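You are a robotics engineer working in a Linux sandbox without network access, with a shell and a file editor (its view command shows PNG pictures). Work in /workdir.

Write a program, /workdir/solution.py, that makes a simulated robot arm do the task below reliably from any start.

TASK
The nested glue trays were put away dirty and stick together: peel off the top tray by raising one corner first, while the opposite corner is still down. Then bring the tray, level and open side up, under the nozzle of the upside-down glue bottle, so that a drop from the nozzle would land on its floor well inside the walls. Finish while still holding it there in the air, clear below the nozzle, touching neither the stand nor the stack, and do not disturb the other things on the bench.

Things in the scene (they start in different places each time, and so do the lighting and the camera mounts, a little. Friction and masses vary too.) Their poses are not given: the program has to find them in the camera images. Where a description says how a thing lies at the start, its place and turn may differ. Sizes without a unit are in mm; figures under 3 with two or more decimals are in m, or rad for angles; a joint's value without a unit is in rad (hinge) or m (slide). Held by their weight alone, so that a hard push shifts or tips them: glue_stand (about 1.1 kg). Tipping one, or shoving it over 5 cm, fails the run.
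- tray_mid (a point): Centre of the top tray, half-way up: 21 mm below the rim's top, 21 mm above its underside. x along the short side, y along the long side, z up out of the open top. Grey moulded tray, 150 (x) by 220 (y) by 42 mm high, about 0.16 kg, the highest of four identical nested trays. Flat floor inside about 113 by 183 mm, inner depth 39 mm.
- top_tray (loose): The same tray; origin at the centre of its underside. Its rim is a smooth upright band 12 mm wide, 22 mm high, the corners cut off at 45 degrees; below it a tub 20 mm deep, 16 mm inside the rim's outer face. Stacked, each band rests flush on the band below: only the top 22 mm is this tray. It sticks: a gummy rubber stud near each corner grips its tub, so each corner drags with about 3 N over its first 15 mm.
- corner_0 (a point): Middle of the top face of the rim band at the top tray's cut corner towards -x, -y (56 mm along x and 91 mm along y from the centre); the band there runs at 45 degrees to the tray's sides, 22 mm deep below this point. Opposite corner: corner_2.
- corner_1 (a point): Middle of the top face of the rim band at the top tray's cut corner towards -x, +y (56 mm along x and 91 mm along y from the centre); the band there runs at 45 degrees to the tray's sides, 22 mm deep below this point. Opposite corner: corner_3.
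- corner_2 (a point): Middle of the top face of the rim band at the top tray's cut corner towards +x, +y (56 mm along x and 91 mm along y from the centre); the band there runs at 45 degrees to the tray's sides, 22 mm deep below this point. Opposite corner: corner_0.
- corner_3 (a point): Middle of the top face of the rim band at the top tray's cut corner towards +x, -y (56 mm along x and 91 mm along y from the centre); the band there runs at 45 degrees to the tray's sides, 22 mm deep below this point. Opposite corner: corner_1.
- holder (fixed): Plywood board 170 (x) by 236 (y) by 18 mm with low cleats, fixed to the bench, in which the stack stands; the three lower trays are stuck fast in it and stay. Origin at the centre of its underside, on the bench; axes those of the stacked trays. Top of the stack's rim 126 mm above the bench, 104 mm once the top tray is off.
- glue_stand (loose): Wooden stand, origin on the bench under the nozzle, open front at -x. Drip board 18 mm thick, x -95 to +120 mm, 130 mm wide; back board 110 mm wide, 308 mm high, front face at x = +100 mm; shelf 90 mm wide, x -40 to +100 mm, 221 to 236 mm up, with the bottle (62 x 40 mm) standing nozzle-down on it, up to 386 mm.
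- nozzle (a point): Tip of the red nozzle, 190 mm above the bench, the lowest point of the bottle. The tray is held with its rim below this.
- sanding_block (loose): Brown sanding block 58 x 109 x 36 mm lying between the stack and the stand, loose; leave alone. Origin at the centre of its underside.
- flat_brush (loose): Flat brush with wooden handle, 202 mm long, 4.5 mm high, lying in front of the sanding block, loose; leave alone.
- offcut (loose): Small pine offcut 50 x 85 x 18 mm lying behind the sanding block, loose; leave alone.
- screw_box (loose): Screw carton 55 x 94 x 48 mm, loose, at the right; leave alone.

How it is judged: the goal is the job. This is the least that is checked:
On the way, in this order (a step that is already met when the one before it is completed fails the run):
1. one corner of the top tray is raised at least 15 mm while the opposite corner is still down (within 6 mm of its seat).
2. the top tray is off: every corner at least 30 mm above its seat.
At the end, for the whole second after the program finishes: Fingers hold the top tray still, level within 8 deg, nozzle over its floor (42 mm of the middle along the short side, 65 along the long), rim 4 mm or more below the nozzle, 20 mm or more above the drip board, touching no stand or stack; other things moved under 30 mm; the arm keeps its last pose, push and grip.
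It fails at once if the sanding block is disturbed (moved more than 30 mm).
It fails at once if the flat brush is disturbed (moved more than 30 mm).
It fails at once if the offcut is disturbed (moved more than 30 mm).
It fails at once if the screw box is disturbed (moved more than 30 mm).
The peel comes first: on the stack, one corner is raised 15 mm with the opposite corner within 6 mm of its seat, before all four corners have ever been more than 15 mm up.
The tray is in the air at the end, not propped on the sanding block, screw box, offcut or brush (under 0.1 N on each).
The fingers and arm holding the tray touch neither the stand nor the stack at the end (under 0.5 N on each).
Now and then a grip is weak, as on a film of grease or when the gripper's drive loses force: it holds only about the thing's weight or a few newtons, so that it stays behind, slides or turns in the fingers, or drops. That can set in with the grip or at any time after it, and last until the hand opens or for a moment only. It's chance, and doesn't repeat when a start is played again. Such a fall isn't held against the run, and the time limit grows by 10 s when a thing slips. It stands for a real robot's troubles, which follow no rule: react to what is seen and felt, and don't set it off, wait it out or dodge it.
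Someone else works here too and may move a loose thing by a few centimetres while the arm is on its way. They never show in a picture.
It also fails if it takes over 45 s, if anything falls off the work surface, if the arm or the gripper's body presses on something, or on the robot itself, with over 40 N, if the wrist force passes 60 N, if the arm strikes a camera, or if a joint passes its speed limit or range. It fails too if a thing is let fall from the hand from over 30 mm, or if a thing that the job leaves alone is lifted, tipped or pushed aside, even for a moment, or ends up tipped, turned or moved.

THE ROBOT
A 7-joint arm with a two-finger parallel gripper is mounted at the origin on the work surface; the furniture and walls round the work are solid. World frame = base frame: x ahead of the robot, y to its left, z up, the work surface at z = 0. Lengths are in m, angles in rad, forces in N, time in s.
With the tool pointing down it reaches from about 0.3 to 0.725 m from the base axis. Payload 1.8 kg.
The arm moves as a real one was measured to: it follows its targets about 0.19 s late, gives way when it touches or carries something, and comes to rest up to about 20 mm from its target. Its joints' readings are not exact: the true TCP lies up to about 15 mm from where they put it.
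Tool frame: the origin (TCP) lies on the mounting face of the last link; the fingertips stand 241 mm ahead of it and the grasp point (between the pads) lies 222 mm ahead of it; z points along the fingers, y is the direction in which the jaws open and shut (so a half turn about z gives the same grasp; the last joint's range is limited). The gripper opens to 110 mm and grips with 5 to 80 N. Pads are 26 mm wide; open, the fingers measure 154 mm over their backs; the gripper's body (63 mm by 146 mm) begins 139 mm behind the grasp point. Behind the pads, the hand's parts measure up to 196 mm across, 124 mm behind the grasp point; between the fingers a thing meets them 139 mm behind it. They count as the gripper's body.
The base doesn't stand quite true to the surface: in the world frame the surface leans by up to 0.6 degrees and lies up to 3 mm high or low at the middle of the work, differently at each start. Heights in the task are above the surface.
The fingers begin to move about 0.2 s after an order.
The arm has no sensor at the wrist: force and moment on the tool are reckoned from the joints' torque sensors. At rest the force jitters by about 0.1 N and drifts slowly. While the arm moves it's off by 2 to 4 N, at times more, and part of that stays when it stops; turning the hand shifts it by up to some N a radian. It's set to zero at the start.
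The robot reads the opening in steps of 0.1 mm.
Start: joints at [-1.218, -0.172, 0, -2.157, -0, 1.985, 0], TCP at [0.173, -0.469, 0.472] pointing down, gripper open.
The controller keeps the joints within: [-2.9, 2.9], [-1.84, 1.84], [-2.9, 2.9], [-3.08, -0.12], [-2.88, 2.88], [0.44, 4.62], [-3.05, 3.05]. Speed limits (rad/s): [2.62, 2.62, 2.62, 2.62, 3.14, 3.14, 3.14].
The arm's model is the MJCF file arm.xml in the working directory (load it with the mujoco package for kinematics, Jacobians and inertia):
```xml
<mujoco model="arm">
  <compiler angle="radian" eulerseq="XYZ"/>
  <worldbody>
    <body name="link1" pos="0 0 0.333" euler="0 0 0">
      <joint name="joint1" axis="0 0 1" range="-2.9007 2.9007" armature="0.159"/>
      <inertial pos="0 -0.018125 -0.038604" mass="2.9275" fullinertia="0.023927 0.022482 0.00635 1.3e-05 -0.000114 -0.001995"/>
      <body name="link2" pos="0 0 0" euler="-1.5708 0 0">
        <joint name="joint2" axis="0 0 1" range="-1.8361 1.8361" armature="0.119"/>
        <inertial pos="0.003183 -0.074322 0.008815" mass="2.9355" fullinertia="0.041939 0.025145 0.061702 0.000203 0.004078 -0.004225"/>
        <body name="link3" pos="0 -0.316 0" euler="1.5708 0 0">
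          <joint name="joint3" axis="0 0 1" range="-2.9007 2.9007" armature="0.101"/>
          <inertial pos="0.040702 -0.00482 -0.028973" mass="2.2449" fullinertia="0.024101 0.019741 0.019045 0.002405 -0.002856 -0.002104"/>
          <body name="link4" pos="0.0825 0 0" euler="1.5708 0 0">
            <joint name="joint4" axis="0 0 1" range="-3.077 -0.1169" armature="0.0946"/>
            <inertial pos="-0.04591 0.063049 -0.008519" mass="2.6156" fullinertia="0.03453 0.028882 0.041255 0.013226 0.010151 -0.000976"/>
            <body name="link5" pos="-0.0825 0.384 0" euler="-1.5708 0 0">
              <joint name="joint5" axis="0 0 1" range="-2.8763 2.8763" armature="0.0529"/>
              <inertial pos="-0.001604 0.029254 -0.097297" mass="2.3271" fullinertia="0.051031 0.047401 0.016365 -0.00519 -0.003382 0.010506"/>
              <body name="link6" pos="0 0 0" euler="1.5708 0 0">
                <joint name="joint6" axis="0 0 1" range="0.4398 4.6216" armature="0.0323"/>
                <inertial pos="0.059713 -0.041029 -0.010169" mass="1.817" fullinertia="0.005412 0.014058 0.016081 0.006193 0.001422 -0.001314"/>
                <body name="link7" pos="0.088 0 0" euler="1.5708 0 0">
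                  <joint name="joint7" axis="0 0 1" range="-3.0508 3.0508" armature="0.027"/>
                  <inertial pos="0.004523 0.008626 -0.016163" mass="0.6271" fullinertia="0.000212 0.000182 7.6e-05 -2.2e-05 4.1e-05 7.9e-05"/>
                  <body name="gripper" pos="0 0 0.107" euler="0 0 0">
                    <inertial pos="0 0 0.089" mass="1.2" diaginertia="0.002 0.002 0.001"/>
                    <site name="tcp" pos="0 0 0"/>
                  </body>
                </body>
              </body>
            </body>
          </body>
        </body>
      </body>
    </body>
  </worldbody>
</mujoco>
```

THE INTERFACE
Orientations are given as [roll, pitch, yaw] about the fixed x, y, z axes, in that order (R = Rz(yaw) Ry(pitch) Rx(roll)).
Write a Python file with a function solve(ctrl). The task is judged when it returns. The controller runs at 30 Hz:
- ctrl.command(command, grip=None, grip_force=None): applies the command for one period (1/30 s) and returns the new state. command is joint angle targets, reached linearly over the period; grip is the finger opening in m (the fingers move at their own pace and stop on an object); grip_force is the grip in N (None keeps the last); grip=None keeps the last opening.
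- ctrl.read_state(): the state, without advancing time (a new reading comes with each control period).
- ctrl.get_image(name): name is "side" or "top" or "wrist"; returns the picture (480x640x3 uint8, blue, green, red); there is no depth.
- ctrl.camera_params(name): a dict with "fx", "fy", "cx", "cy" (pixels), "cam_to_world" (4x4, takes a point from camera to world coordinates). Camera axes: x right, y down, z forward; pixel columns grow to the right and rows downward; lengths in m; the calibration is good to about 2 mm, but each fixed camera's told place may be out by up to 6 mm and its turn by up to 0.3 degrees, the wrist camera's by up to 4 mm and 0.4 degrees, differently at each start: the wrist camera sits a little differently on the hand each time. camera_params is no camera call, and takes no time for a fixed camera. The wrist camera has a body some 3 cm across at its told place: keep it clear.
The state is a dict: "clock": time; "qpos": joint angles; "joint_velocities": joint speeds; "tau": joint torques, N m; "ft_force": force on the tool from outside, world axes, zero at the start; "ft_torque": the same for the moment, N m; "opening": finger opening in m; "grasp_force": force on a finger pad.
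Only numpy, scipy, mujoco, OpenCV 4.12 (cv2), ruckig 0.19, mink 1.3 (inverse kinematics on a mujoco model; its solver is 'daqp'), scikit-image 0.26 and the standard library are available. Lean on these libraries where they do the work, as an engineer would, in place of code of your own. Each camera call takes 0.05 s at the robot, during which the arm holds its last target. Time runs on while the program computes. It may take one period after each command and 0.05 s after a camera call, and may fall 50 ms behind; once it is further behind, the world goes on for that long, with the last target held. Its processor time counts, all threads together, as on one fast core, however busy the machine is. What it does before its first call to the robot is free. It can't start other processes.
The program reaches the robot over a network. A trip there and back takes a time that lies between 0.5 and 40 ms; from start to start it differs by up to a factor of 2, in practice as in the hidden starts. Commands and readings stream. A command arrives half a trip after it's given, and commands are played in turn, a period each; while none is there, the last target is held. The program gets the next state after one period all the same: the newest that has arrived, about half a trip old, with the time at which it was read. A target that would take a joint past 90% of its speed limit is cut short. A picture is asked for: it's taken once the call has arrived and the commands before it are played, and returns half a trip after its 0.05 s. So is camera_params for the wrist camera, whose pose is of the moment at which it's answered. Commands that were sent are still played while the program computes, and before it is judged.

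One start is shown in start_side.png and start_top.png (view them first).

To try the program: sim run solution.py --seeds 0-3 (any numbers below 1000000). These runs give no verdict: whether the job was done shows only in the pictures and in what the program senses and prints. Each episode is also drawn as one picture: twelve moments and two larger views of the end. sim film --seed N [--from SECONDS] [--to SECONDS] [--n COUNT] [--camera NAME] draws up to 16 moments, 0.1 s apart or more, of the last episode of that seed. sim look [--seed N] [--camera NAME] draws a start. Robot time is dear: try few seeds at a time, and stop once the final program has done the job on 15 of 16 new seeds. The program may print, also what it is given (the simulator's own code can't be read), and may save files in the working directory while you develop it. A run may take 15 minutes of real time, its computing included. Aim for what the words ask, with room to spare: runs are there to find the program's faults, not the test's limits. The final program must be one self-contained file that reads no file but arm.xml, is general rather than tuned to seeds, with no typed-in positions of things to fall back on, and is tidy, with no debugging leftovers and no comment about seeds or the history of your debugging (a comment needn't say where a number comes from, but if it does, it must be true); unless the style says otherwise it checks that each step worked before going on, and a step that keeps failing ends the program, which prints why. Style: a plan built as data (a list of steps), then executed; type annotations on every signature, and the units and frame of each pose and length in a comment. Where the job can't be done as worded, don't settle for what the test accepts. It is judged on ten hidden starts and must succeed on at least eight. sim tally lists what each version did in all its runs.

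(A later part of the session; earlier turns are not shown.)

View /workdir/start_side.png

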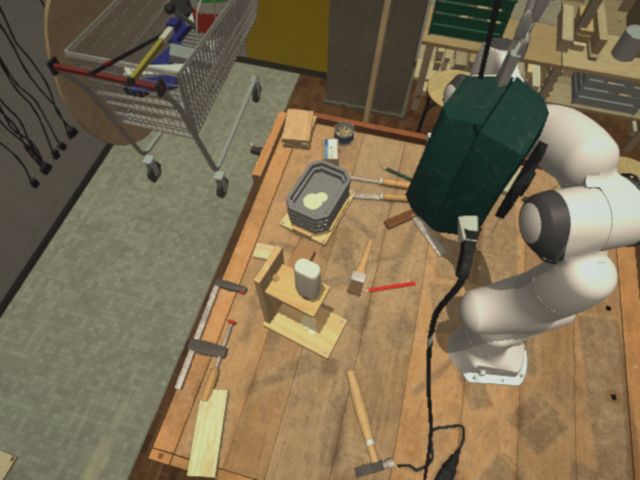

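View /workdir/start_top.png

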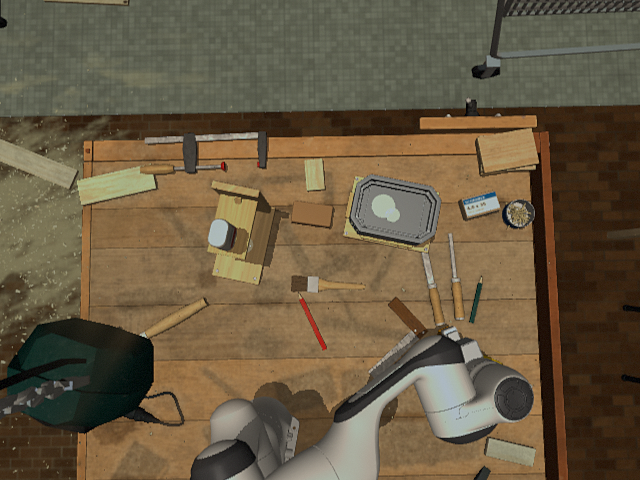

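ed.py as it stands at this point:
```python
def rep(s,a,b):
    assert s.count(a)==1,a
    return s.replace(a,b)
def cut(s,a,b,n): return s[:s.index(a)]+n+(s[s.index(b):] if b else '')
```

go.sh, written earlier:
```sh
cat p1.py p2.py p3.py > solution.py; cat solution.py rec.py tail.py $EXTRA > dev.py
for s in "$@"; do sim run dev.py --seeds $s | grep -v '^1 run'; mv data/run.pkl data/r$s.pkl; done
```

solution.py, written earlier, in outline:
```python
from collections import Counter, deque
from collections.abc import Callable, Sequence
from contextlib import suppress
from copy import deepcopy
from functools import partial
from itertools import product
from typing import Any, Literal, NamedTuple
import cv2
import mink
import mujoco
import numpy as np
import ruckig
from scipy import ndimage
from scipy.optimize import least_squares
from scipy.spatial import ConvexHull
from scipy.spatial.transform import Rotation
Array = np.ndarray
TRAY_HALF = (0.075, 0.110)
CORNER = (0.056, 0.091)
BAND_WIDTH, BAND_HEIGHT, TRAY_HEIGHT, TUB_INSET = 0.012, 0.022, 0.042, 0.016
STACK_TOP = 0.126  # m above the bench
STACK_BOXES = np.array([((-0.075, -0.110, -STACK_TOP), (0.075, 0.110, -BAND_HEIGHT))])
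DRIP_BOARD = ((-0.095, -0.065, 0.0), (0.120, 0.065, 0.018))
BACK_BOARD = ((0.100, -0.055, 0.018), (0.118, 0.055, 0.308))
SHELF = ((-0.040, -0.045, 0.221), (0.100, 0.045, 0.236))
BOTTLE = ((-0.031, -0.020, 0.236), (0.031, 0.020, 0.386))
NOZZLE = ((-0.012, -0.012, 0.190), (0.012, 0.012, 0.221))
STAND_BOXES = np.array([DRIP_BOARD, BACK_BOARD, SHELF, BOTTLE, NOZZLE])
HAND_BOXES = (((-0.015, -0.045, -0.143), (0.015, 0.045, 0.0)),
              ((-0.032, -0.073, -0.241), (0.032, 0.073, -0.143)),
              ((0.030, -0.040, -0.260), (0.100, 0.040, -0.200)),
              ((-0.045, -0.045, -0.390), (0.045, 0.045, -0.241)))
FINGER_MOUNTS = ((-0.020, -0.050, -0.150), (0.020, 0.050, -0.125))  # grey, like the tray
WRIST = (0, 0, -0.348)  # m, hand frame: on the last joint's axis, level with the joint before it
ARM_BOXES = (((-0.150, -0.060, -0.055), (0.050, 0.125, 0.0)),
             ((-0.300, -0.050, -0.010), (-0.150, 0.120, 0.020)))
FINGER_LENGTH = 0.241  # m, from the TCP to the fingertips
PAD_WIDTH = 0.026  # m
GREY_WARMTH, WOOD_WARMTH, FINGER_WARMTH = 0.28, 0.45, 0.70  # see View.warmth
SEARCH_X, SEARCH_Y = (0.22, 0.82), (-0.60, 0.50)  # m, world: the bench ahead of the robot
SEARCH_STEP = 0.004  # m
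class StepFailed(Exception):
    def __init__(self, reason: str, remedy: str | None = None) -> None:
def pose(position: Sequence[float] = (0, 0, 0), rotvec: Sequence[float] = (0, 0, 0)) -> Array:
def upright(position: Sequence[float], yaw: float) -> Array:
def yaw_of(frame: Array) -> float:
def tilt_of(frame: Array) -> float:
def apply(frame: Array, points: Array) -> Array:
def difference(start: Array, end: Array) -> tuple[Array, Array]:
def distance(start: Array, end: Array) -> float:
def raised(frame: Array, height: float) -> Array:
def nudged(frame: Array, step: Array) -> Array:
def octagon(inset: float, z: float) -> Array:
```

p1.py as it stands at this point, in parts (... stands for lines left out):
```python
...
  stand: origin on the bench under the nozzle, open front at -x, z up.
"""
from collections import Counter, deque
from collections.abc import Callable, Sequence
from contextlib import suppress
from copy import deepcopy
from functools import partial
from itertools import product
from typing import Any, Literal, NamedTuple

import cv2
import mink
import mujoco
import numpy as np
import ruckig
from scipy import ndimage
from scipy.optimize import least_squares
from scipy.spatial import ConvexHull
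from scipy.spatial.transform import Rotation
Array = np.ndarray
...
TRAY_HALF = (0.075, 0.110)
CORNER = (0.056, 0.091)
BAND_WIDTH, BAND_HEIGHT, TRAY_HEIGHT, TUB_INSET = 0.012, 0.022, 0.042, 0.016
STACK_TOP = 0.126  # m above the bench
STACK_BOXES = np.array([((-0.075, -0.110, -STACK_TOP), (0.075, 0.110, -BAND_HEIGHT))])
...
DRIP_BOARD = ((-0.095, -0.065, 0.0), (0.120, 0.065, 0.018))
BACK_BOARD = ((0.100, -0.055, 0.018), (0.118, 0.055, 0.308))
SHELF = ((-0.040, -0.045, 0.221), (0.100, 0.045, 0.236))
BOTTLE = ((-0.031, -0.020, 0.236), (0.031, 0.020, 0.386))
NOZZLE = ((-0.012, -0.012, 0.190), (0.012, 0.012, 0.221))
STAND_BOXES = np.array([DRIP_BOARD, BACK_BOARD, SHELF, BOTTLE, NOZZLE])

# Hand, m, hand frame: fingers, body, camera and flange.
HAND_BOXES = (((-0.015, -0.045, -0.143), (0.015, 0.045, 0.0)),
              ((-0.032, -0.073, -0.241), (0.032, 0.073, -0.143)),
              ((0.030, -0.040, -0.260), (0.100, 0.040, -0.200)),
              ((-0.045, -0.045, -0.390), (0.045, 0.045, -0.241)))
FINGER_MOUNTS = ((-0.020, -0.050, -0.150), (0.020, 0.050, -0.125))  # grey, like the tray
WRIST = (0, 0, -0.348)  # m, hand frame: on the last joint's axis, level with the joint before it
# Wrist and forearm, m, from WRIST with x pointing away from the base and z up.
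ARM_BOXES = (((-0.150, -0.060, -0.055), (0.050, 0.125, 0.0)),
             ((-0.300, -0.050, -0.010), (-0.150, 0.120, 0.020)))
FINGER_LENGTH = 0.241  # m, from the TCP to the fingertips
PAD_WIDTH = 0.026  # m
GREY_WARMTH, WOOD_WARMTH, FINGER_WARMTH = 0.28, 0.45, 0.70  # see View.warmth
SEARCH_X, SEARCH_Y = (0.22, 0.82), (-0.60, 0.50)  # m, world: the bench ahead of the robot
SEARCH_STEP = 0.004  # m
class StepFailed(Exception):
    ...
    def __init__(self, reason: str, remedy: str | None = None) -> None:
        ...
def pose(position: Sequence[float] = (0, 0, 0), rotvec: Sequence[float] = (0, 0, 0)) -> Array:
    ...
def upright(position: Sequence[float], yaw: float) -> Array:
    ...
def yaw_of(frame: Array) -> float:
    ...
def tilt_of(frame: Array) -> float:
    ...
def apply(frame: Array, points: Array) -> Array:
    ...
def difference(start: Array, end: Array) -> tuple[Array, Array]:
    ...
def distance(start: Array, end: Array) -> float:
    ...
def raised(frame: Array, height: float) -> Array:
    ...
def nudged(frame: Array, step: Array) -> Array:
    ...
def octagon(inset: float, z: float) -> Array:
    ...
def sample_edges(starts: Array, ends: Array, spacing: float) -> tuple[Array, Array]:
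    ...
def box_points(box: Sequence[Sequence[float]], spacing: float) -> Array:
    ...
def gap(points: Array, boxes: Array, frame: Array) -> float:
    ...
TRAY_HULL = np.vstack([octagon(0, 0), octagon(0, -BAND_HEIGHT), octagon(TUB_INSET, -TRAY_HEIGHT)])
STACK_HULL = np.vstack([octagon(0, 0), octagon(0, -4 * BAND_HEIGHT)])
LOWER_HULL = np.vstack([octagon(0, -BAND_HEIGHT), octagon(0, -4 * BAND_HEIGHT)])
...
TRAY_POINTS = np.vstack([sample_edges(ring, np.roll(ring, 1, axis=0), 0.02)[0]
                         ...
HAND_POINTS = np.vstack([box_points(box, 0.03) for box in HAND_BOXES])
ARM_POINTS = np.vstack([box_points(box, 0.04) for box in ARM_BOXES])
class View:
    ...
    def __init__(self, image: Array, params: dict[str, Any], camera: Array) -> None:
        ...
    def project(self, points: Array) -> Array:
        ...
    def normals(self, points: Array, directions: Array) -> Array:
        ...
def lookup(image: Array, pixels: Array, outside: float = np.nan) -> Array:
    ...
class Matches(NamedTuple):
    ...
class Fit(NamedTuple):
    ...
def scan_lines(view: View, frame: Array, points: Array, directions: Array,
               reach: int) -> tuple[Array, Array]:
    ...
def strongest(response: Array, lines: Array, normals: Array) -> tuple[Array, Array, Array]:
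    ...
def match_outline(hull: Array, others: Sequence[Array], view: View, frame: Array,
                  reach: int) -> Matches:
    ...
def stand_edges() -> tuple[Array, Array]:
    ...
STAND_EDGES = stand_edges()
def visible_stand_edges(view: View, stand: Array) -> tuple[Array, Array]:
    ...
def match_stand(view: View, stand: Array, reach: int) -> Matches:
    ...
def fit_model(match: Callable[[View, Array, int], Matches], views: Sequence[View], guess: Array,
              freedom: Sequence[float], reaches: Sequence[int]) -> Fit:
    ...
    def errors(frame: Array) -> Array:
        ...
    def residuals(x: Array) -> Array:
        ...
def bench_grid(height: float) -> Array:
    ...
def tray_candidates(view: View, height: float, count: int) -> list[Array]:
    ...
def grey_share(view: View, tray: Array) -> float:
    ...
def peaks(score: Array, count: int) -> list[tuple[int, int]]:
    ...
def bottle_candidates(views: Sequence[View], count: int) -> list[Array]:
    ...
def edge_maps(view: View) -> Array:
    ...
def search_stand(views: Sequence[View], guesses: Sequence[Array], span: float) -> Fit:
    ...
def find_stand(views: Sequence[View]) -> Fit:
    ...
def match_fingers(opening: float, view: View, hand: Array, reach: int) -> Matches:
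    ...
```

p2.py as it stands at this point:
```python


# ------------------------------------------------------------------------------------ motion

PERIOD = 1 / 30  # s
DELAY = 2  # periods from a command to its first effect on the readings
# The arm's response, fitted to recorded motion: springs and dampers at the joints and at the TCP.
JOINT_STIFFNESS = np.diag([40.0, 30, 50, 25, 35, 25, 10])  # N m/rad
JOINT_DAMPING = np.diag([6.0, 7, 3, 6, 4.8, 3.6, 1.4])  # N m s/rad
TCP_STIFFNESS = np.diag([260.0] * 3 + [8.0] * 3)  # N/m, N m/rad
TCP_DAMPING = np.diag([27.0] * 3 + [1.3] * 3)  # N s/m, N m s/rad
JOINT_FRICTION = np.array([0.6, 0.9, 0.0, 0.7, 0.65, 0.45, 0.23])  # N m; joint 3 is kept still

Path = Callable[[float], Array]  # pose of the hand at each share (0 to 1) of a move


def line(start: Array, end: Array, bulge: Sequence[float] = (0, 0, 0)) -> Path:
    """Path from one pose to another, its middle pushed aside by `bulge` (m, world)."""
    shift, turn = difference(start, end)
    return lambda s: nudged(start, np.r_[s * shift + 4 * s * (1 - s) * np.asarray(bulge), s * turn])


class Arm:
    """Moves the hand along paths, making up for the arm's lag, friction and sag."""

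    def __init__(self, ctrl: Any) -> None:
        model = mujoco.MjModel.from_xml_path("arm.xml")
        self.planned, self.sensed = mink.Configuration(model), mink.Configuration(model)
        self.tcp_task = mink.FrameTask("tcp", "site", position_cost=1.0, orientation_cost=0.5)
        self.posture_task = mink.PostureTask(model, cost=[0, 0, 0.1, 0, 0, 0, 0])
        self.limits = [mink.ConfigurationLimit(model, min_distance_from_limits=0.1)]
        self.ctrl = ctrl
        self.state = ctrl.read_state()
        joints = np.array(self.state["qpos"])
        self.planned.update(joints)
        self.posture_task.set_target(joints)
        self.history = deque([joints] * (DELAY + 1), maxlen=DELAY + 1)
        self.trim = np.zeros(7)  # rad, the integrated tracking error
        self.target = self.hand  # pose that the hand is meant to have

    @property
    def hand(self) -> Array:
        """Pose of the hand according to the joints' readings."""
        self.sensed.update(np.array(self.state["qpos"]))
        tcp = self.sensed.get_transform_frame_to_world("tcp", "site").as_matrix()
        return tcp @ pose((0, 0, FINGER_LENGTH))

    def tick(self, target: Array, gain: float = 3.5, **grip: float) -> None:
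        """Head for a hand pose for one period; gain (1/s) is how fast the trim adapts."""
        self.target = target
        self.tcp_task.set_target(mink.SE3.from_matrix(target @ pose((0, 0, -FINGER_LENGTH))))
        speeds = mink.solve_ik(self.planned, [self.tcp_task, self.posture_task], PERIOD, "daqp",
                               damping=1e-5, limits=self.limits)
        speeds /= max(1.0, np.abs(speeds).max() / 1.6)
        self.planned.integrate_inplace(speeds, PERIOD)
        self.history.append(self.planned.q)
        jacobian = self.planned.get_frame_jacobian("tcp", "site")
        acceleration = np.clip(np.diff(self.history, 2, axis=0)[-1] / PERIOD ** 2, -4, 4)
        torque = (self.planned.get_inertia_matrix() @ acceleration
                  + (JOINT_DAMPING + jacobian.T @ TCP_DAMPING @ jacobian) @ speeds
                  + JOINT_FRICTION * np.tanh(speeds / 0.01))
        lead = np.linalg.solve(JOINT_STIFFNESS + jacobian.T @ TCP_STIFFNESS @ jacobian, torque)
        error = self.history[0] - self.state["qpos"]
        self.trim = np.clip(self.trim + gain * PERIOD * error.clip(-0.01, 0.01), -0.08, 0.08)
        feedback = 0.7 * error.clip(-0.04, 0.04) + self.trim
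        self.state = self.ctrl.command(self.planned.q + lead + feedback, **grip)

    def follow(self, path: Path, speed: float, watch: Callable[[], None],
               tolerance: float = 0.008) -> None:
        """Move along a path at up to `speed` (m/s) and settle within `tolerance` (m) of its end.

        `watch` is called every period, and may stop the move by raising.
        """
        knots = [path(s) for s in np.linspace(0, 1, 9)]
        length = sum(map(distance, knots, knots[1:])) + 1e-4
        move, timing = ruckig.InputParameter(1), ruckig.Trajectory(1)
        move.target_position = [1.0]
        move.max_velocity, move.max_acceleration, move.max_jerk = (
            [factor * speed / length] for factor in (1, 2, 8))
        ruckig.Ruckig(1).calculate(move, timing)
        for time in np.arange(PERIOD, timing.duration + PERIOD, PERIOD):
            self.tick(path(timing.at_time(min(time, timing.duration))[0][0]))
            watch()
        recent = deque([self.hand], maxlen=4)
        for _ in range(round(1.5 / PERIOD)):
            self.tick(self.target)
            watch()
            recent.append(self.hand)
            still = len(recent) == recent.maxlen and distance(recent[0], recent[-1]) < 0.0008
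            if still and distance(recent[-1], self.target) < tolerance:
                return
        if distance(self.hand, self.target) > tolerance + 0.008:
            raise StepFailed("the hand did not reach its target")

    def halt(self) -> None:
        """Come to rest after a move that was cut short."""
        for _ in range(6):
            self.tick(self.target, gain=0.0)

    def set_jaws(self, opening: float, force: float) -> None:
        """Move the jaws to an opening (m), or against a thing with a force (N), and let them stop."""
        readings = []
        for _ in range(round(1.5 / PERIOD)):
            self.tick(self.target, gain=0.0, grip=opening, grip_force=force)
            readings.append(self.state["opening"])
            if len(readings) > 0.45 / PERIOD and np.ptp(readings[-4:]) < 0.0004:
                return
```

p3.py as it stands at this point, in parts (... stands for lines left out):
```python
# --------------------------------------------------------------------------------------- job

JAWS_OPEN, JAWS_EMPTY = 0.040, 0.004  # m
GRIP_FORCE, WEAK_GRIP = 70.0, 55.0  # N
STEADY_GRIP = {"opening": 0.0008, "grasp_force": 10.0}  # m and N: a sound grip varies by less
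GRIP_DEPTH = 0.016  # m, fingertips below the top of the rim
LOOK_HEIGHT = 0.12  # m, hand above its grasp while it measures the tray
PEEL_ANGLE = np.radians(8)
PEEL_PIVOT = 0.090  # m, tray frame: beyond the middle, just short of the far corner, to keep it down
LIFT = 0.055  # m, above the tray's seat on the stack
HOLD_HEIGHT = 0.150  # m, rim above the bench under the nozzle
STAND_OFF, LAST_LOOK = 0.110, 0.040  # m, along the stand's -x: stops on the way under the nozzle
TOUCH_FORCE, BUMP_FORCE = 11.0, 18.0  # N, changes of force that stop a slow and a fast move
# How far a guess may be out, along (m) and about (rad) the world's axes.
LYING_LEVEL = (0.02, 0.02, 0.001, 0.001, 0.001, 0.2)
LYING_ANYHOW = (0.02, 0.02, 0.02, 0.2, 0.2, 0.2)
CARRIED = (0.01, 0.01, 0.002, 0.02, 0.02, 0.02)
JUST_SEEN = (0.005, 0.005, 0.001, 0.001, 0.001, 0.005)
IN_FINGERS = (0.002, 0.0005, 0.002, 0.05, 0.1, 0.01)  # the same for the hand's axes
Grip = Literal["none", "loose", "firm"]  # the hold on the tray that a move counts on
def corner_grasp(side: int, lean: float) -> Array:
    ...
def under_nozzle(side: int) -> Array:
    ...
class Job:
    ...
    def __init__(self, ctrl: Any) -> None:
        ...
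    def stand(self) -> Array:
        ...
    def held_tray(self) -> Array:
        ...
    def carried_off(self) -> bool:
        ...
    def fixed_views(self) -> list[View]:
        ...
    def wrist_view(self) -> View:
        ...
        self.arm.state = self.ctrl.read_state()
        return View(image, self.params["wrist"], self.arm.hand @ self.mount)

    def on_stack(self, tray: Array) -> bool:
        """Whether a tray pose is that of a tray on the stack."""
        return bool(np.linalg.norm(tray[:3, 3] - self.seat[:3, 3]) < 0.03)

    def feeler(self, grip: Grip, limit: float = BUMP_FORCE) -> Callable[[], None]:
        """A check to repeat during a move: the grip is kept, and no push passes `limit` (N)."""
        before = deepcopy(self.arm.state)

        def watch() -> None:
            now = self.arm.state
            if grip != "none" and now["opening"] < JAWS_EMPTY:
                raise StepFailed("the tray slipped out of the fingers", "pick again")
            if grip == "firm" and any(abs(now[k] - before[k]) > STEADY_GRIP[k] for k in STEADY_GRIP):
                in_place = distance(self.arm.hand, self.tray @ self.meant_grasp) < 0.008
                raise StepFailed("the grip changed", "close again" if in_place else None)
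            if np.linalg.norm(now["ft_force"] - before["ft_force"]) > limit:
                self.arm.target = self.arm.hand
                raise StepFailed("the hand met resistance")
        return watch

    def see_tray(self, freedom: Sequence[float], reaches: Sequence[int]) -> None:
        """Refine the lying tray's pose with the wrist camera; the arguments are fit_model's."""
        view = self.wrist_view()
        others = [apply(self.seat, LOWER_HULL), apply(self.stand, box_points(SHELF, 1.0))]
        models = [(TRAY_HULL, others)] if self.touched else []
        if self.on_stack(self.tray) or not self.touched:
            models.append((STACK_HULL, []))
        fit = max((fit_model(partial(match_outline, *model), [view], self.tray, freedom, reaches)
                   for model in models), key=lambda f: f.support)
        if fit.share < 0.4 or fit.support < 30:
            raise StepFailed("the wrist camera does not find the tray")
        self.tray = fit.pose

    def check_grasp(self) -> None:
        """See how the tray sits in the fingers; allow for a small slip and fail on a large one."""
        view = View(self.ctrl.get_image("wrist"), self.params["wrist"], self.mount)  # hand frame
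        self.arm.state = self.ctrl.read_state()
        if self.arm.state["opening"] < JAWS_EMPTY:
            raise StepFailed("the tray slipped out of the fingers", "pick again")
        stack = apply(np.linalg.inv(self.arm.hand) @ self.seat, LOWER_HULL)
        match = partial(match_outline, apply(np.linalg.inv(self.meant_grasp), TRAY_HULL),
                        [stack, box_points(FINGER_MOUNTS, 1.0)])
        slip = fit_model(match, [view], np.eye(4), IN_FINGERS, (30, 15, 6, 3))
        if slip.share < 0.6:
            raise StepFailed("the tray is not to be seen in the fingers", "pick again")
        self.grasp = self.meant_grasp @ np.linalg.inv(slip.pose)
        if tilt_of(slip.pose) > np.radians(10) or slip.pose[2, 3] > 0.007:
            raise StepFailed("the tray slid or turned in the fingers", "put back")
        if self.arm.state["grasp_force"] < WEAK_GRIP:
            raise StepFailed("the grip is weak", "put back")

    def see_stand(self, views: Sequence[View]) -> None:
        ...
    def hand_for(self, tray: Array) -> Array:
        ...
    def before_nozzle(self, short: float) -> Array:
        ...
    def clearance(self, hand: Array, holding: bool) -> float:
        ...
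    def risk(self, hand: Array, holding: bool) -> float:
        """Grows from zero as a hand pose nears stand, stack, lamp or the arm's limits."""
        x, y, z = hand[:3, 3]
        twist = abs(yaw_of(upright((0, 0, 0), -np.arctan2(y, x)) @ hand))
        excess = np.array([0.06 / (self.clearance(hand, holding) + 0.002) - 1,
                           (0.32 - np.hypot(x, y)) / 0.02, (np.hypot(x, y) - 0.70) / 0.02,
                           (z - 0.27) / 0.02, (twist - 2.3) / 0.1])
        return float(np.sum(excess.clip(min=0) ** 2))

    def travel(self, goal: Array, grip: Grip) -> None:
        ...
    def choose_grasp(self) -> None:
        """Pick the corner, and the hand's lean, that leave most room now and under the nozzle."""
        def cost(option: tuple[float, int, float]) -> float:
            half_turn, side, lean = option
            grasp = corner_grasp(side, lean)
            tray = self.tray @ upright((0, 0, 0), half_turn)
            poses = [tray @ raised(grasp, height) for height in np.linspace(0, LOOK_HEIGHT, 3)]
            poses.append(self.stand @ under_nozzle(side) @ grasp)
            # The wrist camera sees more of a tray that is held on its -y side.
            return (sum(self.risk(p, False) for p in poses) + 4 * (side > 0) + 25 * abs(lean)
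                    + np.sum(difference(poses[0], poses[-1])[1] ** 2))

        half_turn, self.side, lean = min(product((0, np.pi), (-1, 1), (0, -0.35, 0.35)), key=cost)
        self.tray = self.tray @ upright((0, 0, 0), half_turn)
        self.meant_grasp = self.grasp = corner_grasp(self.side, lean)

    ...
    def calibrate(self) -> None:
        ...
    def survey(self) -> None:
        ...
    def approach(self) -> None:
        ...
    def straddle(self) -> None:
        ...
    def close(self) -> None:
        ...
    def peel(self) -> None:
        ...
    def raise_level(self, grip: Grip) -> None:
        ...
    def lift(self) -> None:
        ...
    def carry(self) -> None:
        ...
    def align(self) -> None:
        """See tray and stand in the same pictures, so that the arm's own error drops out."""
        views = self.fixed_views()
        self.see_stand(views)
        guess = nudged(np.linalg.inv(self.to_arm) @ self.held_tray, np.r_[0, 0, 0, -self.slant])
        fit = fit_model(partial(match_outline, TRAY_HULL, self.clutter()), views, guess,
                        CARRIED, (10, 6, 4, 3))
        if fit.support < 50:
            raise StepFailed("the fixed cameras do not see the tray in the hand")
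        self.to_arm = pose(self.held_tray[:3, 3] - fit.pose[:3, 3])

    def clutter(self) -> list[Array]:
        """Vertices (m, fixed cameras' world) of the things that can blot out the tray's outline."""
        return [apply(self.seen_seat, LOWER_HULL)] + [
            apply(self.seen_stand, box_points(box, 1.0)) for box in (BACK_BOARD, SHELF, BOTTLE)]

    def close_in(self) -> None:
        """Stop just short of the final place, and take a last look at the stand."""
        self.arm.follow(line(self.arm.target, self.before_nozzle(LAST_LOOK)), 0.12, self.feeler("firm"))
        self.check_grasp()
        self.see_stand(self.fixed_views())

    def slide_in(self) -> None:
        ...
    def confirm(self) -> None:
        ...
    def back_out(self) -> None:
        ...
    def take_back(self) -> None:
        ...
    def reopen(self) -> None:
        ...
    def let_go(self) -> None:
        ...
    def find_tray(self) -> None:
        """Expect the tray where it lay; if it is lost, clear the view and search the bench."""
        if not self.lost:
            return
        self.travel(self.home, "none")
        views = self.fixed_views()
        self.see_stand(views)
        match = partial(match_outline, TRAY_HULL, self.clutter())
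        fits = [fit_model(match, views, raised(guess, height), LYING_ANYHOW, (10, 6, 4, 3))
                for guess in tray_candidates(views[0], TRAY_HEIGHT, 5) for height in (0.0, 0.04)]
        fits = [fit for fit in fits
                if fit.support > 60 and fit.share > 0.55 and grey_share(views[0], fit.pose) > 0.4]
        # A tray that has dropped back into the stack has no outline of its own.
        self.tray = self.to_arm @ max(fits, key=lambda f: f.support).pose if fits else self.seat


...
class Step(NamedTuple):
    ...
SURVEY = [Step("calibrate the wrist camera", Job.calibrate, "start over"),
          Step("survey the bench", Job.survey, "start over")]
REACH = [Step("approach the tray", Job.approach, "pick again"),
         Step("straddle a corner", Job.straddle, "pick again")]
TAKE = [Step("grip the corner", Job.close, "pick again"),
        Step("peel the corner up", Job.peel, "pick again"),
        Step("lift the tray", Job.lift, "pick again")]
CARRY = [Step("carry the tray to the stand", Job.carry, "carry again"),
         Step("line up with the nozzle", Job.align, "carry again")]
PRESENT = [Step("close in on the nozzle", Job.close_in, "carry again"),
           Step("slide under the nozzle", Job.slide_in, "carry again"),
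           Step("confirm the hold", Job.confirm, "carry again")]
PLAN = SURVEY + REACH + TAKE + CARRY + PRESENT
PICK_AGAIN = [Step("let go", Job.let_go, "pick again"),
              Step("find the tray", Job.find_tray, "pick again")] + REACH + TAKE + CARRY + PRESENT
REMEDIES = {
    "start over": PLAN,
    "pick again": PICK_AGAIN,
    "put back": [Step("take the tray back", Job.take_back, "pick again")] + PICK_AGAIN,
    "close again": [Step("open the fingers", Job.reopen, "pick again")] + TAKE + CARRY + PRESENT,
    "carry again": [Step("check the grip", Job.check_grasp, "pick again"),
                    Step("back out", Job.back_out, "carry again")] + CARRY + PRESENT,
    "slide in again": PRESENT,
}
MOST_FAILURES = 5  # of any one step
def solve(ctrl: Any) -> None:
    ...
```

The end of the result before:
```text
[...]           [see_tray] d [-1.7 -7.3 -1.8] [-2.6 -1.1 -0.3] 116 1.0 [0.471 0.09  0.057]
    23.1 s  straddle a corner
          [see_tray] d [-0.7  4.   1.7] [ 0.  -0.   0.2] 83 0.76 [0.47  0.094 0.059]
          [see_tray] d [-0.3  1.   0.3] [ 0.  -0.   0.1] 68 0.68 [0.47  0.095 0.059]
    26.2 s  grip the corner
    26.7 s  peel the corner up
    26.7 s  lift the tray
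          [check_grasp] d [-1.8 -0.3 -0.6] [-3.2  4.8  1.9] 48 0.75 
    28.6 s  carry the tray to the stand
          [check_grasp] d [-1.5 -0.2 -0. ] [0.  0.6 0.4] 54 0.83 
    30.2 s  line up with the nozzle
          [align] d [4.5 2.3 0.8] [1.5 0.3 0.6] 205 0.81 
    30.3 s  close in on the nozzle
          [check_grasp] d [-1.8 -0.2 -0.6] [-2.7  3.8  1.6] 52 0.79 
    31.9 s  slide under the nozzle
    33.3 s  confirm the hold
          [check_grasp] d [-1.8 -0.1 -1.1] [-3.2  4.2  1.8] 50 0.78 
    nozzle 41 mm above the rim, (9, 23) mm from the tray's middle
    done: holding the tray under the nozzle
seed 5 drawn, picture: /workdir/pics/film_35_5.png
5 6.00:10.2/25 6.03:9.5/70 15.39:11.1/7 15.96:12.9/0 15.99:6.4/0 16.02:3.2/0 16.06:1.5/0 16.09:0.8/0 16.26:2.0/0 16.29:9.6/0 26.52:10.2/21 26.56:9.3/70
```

```bash
cd /workdir; ls data; python - <<'E'
import pickle,cv2,numpy as np
R=[]
for s,ts in((11,(8.5,11.8)),(5,(8.5,23,26,28.6,30.2,33.4))):
    d=pickle.load(open(f'data/r{s}.pkl','rb'));W=[(i,st['clock']) for n,i,st in d['ims'] if n=='wrist']
    R+=[min(W,key=lambda w:abs(w[1]-t))[0] for t in ts]
    print([np.round(t[4],2) for t in d['tr'] if 22.1<t[0]['clock']<22.15])
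R.append([i for n,i,st in d['ims'] if n=='top'][-1])
cv2.imwrite('m.png',np.vstack([np.hstack(R[k:k+3]) for k in(0,3,6)]))
E
```

View /workdir/m.png

```text
r0.pkl
r1.pkl
r10.pkl
r11.pkl
r12.pkl
r13.pkl
r2.pkl
r3.pkl
r4.pkl
r5.pkl
r6.pkl
r7.pkl
r8.pkl
r9.pkl
s0.pkl
s1.pkl
s2.pkl
s3.pkl
s4.pkl
s6.pkl
s7.pkl
s8.pkl
[array([-0.67, -0.81,  0.04, -2.98,  0.4 ,  2.29, -0.39])]
[array([-0.43, -0.26,  0.  , -2.36,  0.12,  1.84,  0.43])]
```

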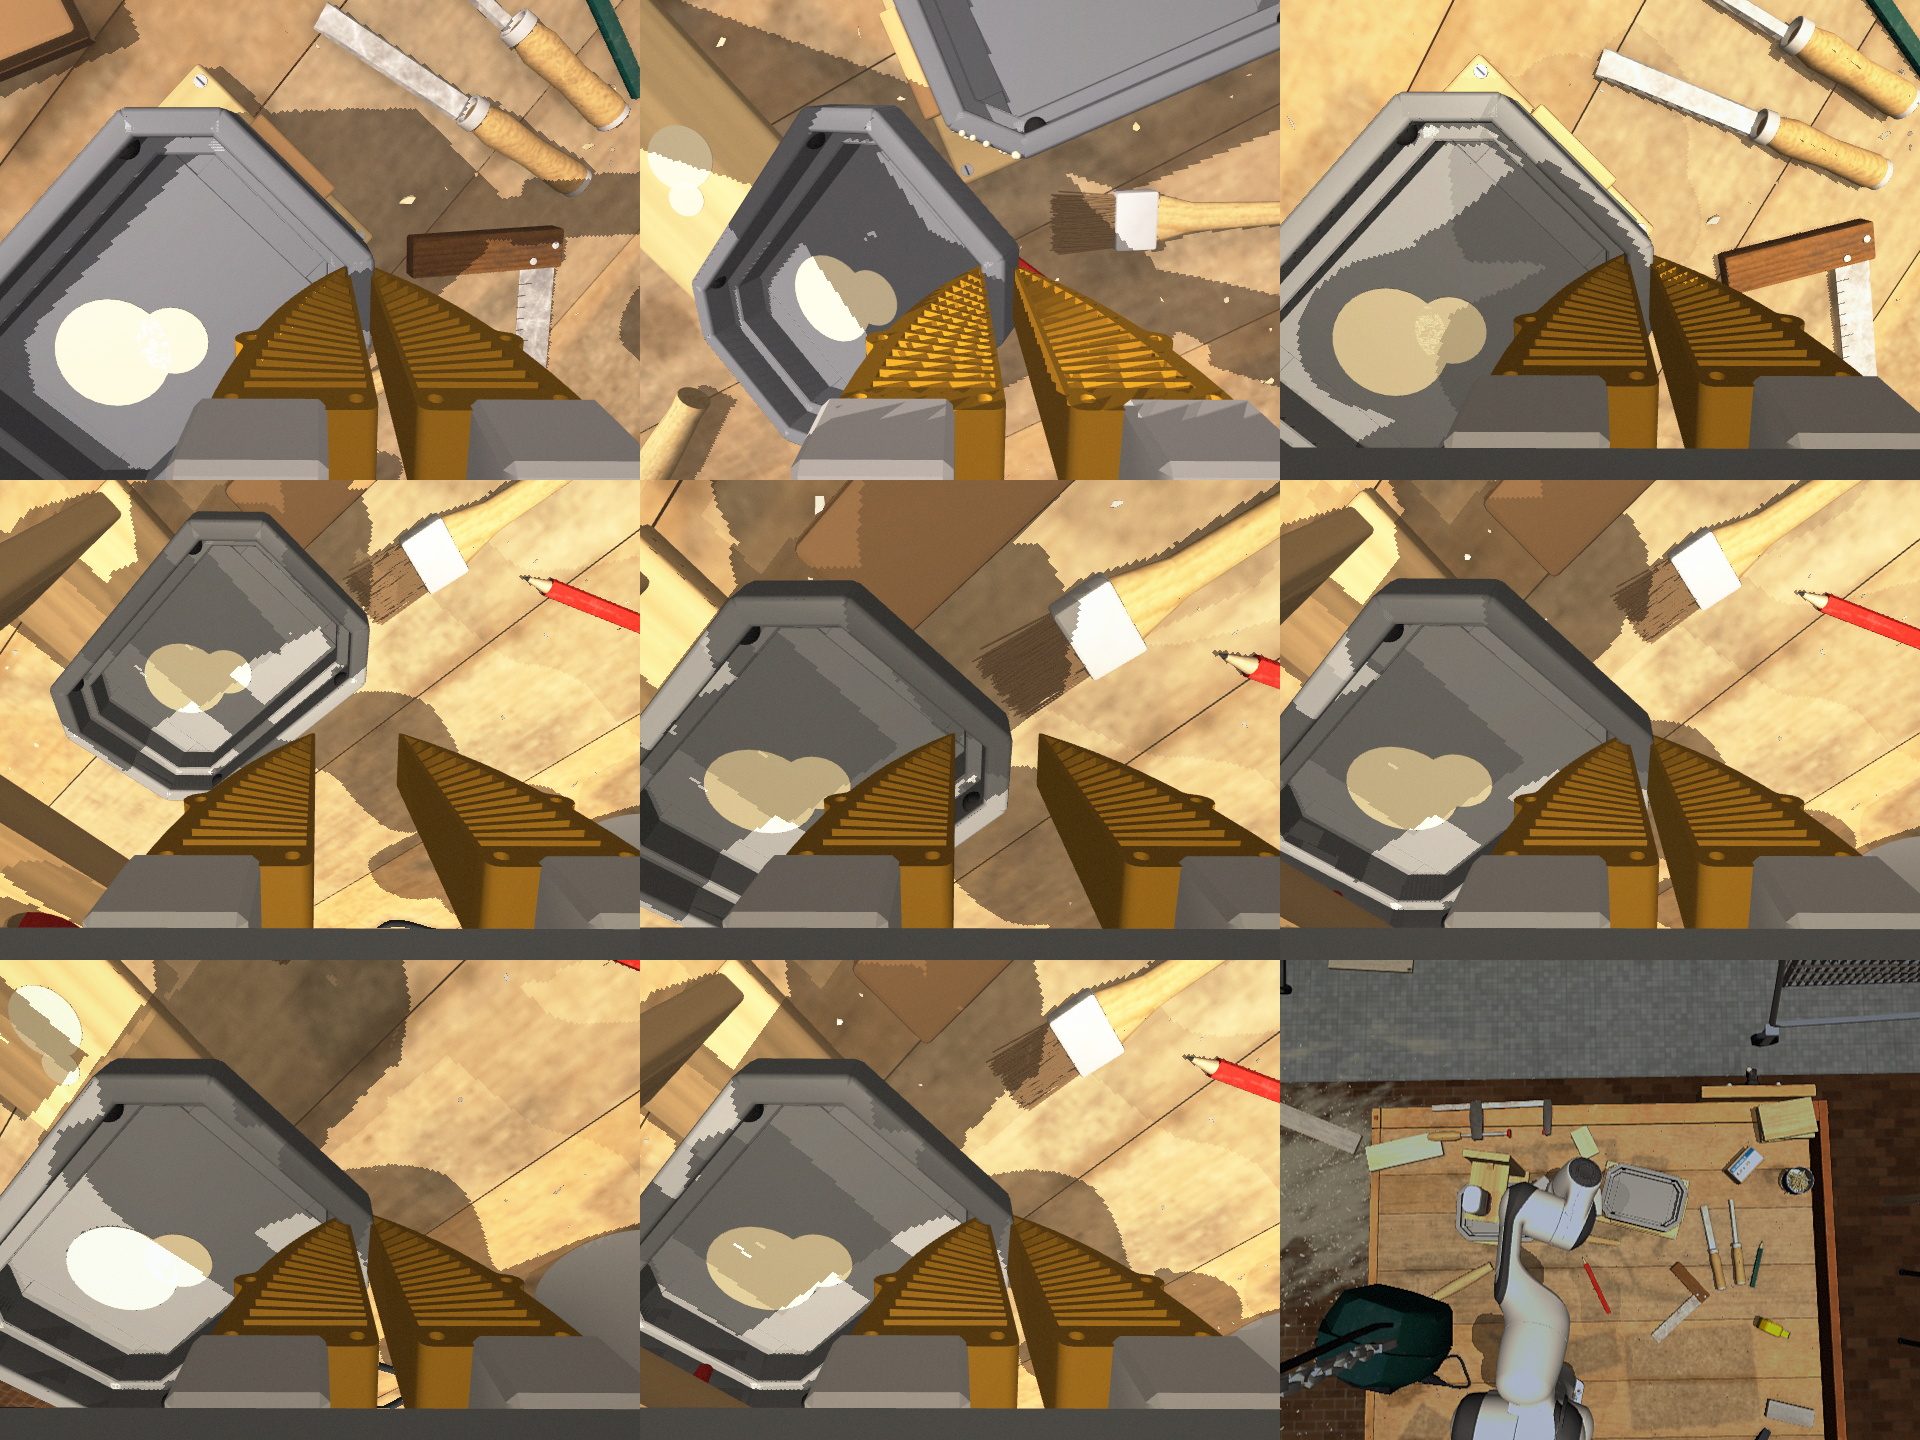

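```bash
cd /workdir; python - <<'E'
from ed import *
s=open('p1.py').read()
s=rep(s,"((-0.020, -0.050, -0.150), (0.020, 0.050, -0.125))","((-0.020, -0.098, -0.150), (0.020, 0.098, -0.125))")
open('p1.py','w').write(s)
s=open('p2.py').read()
s=rep(s,"self.planned, self.sensed = mink.Configuration(model), mink.Configuration(model)","self.planned, self.scratch = mink.Configuration(model), mink.Configuration(model)")
s=cut(s,"    @property\n    def hand","        self.history.append",'''    @property
    def hand(self) -> Array:
        """Pose of the hand according to the joints' readings."""
        return self.hand_at(np.array(self.state["qpos"]))

    def hand_at(self, joints: Array) -> Array:
        """Pose of the hand at given joint angles (rad)."""
        self.scratch.update(joints)
        tcp = self.scratch.get_transform_frame_to_world("tcp", "site").as_matrix()
        return tcp @ pose((0, 0, FINGER_LENGTH))

    def steer(self, joints: mink.Configuration, target: Array, duration: float) -> Array:
        """Advance a model of the arm towards a hand pose for a time (s); return its speeds (rad/s)."""
        self.tcp_task.set_target(mink.SE3.from_matrix(target @ pose((0, 0, -FINGER_LENGTH))))
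        speeds = mink.solve_ik(joints, [self.tcp_task, self.posture_task], duration, "daqp",
                               damping=1e-4, limits=self.limits)
        speeds /= max(1.0, np.abs(speeds).max() / JOINT_SPEED)
        joints.integrate_inplace(speeds, duration)
        return speeds

    def can_reach(self, poses: Sequence[Array]) -> bool:
        """Whether the joints allow the hand to go from where it is through each pose in turn."""
        self.scratch.update(self.planned.q)
        for start, end in pairwise([self.target, *poses]):
            path = line(start, end)
            for share in np.linspace(0.1, 1.3, 13).clip(max=1):
                self.steer(self.scratch, path(share), 0.2)
            if distance(self.hand_at(self.scratch.q), end) > 0.001:
                return False
        return True

    def tick(self, target: Array, gain: float = 3.5, **grip: float) -> None:
        """Head for a hand pose for one period; gain (1/s) is how fast the trim adapts."""
        self.target = target
        speeds = self.steer(self.planned, target, PERIOD)
''')
s=rep(s,"DELAY = 2","JOINT_SPEED = 1.6  # rad/s, the most that is asked of a joint\nDELAY = 2")
open('p2.py','w').write(s)
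s=open('p3.py').read()
s=cut(s,"        stack = apply(np.linalg.inv(self.arm.hand)","        self.grasp = self.meant_grasp @",'''        others = [apply(np.linalg.inv(self.arm.hand), thing) for thing in self.near_clutter()]
        match = partial(match_outline, apply(np.linalg.inv(self.meant_grasp), TRAY_HULL),
                        others + [box_points(FINGER_MOUNTS, 1.0)])
        for swing, droop in product((0.0, 0.4), (0.0, 0.3, 0.6)):  # rad, about the hand's y and x
            guess = pose(rotvec=(self.side * droop, swing, 0))
            slip = fit_model(match, [view], guess, IN_FINGERS, (30, 15, 6, 3))
            if slip.share > 0.6:
                break
        else:
            raise StepFailed("the tray is not to be seen in the fingers", "pick again")
''')
s=rep(s,'''        others = [apply(self.seat, LOWER_HULL), apply(self.stand, box_points(SHELF, 1.0))]
        models = [(TRAY_HULL, others)] if''','''        models = [(TRAY_HULL, self.near_clutter())] if''')
c=s[s.index("    def clutter"):s.index("    def close_in")]; s=s.replace(c,"")
s=rep(s,"    def feeler",'''    def near_clutter(self) -> list[Array]:
        """Vertices (m, world) of things that can blot out the tray's outline for the wrist camera."""
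        return [apply(self.seat, LOWER_HULL), apply(self.stand, box_points(SHELF, 1.0))]

    def seen_clutter(self) -> list[Array]:
        """Vertices (m, fixed cameras' world) of things that can blot it out for those cameras."""
        return [apply(self.seen_seat, LOWER_HULL)] + [
            apply(self.seen_stand, box_points(box, 1.0)) for box in (BACK_BOARD, SHELF, BOTTLE)]

    def feeler''').replace("self.clutter()","self.seen_clutter()")
s=cut(s,"        x, y, z = hand[:3, 3]\n","        return float(np.sum(excess",'''        x, y, z = apply(hand, WRIST)
        radii = np.hypot(x, y), np.hypot(*hand[:2, 3])  # m, of wrist and fingertips from the base
        twist = abs(yaw_of(upright((0, 0, 0), -np.arctan2(y, x)) @ hand))  # rad, of the last joint
        excess = np.array([0.06 / (self.clearance(hand, holding) + 0.002) - 1,
                           (0.32 - min(radii)) / 0.02, (radii[0] - 0.70) / 0.02,
                           (z - WRIST_CEILING) / 0.02, (twist - 2.3) / 0.1])
''')
s=rep(s,"PEEL_ANGLE =","WRIST_CEILING = 0.62  # m, world z: keeps the arm well below the hanging lamp\nPEEL_ANGLE =")
s=cut(s,"        def cost(option","    # Steps",'''        options = []
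        for half_turn, side, lean in product((0, np.pi), (-1, 1), (0, -0.35, 0.35)):
            tray, grasp = self.tray @ upright((0, 0, 0), half_turn), corner_grasp(side, lean)
            poses = [tray @ raised(grasp, height) for height in np.linspace(LOOK_HEIGHT, 0, 3)]
            poses.append(self.stand @ under_nozzle(side) @ grasp)
            # The wrist camera sees more of a tray that is held on its -y side.
            cost = (sum(self.risk(hand, False) for hand in poses) + 4 * (side > 0) + 25 * abs(lean)
                    + np.sum(difference(poses[0], poses[-1])[1] ** 2))
            options.append((cost, poses, tray, side, grasp))
        for _, poses, tray, side, grasp in sorted(options, key=lambda option: option[0]):
            if self.arm.can_reach(poses):
                self.tray, self.side, self.meant_grasp, self.grasp = tray, side, grasp, grasp
                return
        raise StepFailed("no corner of the tray is within reach")

''')
open('p3.py','w').write(s)
E
sed -i 's/^from itertools import product/from itertools import pairwise, product/' p1.py; bash go.sh
cat > t5.py <<'E'
from solution import *
import solution as S,pickle,glob,time
np.set_printoptions(precision=1,suppress=True)
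class C:
    def __init__(s,d): s.d=d;s.im={n:i for n,i,_ in d['ims'][:3]};s.st=d['ims'][0][2]
    def read_state(s): return s.st
    def camera_params(s,n): return s.d['par'][n][0][0]
    def get_image(s,n): return s.im[n]
f0=S.fit_model;L=[]
def ff(*a): L.append(f0(*a));return L[-1]
S.fit_model=ff
rng=np.random.default_rng(0)
for sd,ts,lean in((11,(11.8,),0),(5,(28.6,30.2,31.8,33.4),.35),(5,(28.6,30.2,31.8,33.4),-.35),(10,(11.9,33.5,36.6),0),(9,(13.2,20.2),0),(13,(15.3,19),0),(8,(14.3,),0),(0,(15,),0),(3,(28.9,),0),(7,(13,),0),(4,(21.1,),0)):
    d=pickle.load(open(f'data/r{sd}.pkl','rb'));c=C(d);j=Job(c);j.calibrate();j.survey();t0=time.process_time();j.choose_grasp();print(sd,'side',j.side,j.grasp[2,2],round(time.process_time()-t0,2))
    if not lean:
        o=Counter()
        for k in range(20):
            f=j.stand@pose((-.11*rng.random(),-.02,0));u=rng.uniform(.5,1);p=f[:3,3]*u+j.seat[:3,3]*(1-u);p[0]-=.1*(1-u)
            a=rng.uniform(0,6.3);t=rng.uniform(0,.35);p[2]=.045+.06*t
            j.tray=nudged(upright(p,yaw_of(j.stand)+rng.normal()*.2),np.r_[0,0,0,t*np.cos(a),t*np.sin(a),0])
            try: j.choose_grasp();o['tight' if j.clearance(j.tray@j.grasp,False)<.008 else (j.side,bool(j.tray[0,0]>0))]+=1
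            except StepFailed: o['none']+=1
        print('   ',dict(o))
    j.side=-1;j.meant_grasp=corner_grasp(-1,lean)
    for t in ts:
        _,c.im['wrist'],c.st=min((w for w in d['ims'] if w[0]=='wrist'),key=lambda w:abs(w[2]['clock']-t))
        try: j.check_grasp();r='ok'
        except StepFailed as e: r=e
        a,b=difference(np.eye(4),L[-1].pose);print('   ',t,a*1e3,np.degrees(b),L[-1].support,round(L[-1].share,2),r)
E
OMP_NUM_THREADS=1 python t5.py
```

```text
11 side -1 -1.0 0.03
    {(1, True): 10, (-1, True): 6, (1, False): 2, 'tight': 2}
    11.8 [0.7 2.  2.2] [-26.9   5.5   0.7] 83 1.0 the tray slid or turned in the fingers
5 side -1 -1.0 0.02
    28.6 [ 0.1 -0.3 -0.6] [ 3.2 22.6 -1.5] 46 0.92 the tray slid or turned in the fingers
    30.2 [ 0.2 -0.3 -0.5] [ 3.3 22.8 -1.5] 46 0.92 the tray slid or turned in the fingers
    31.8 [ 0.2 -0.3 -0.5] [ 3.3 22.6 -1.5] 45 0.9 the tray slid or turned in the fingers
    33.4 [ 0.2 -0.3 -0.5] [ 3.3 22.8 -1.5] 45 0.9 the tray slid or turned in the fingers
5 side -1 -1.0 0.02
    28.6 [-1.6 -0.1 -0.2] [ 0.8 -2.1 -0.1] 47 0.98 ok
    30.2 [-1.5 -0.1 -0.1] [ 1.  -1.6 -0.1] 47 0.98 ok
    31.8 [-1.6 -0.1 -0.2] [ 0.9 -1.8 -0.1] 47 0.98 ok
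    33.4 [-1.6 -0.1 -0.2] [ 0.8 -1.9 -0.1] 47 0.98 ok
10 side -1 -1.0 0.03
    {(1, True): 5, (-1, True): 15}
    11.9 [ 1.7  1.  -2.1] [-20.6   0.7   0.1] 52 0.91 the tray slid or turned in the fingers
    33.5 [-0.7 -0.1  0.4] [-1.7  0.3 -0.1] 51 1.0 ok
    36.6 [-0.6  0.  -0.1] [-1.7  0.4 -0.2] 44 0.86 ok
9 side -1 -1.0 0.03
    {(-1, True): 20}
    13.2 [-0.3 -0.4  2.4] [-1.2  1.4  0.1] 55 0.96 ok
    20.2 [-0.2 -0.4  2.3] [-1.3  1.7  0.1] 55 0.96 ok
13 side -1 -1.0 0.02
    {(-1, True): 20}
    15.3 [0.7 0.1 1.3] [-1.9  0.7 -0. ] 52 1.0 ok
    19 [0.7 0.1 1.2] [-1.9  0.9 -0. ] 52 1.0 ok
8 side -1 -1.0 0.03
    {(1, True): 16, (-1, True): 4}
    14.3 [-0.3 -0.2  0.2] [-0.9  0.7  0.1] 51 1.0 ok
0 side -1 -1.0 0.04
    {(1, True): 17, (-1, True): 2, 'tight': 1}
    15 [-3.9 -0.3  0.7] [-1.   0.5 -0.1] 49 0.96 ok
3 side -1 -1.0 0.02
    {(-1, True): 20}
    28.9 [ 0.7 -0.   1.1] [-1.8  1.2  0.2] 50 0.98 ok
7 side -1 -1.0 0.02
    {(-1, True): 16, (1, True): 4}
    13 [ 0.6 -0.2 -0.8] [-0.7 -1.7  0.1] 51 1.0 ok
4 side -1 -1.0 0.03
    {(-1, True): 18, 'tight': 1, (1, True): 1}
    21.1 [-0.6 -0.2  0.8] [-1.9  0.8  0. ] 51 0.98 ok
```

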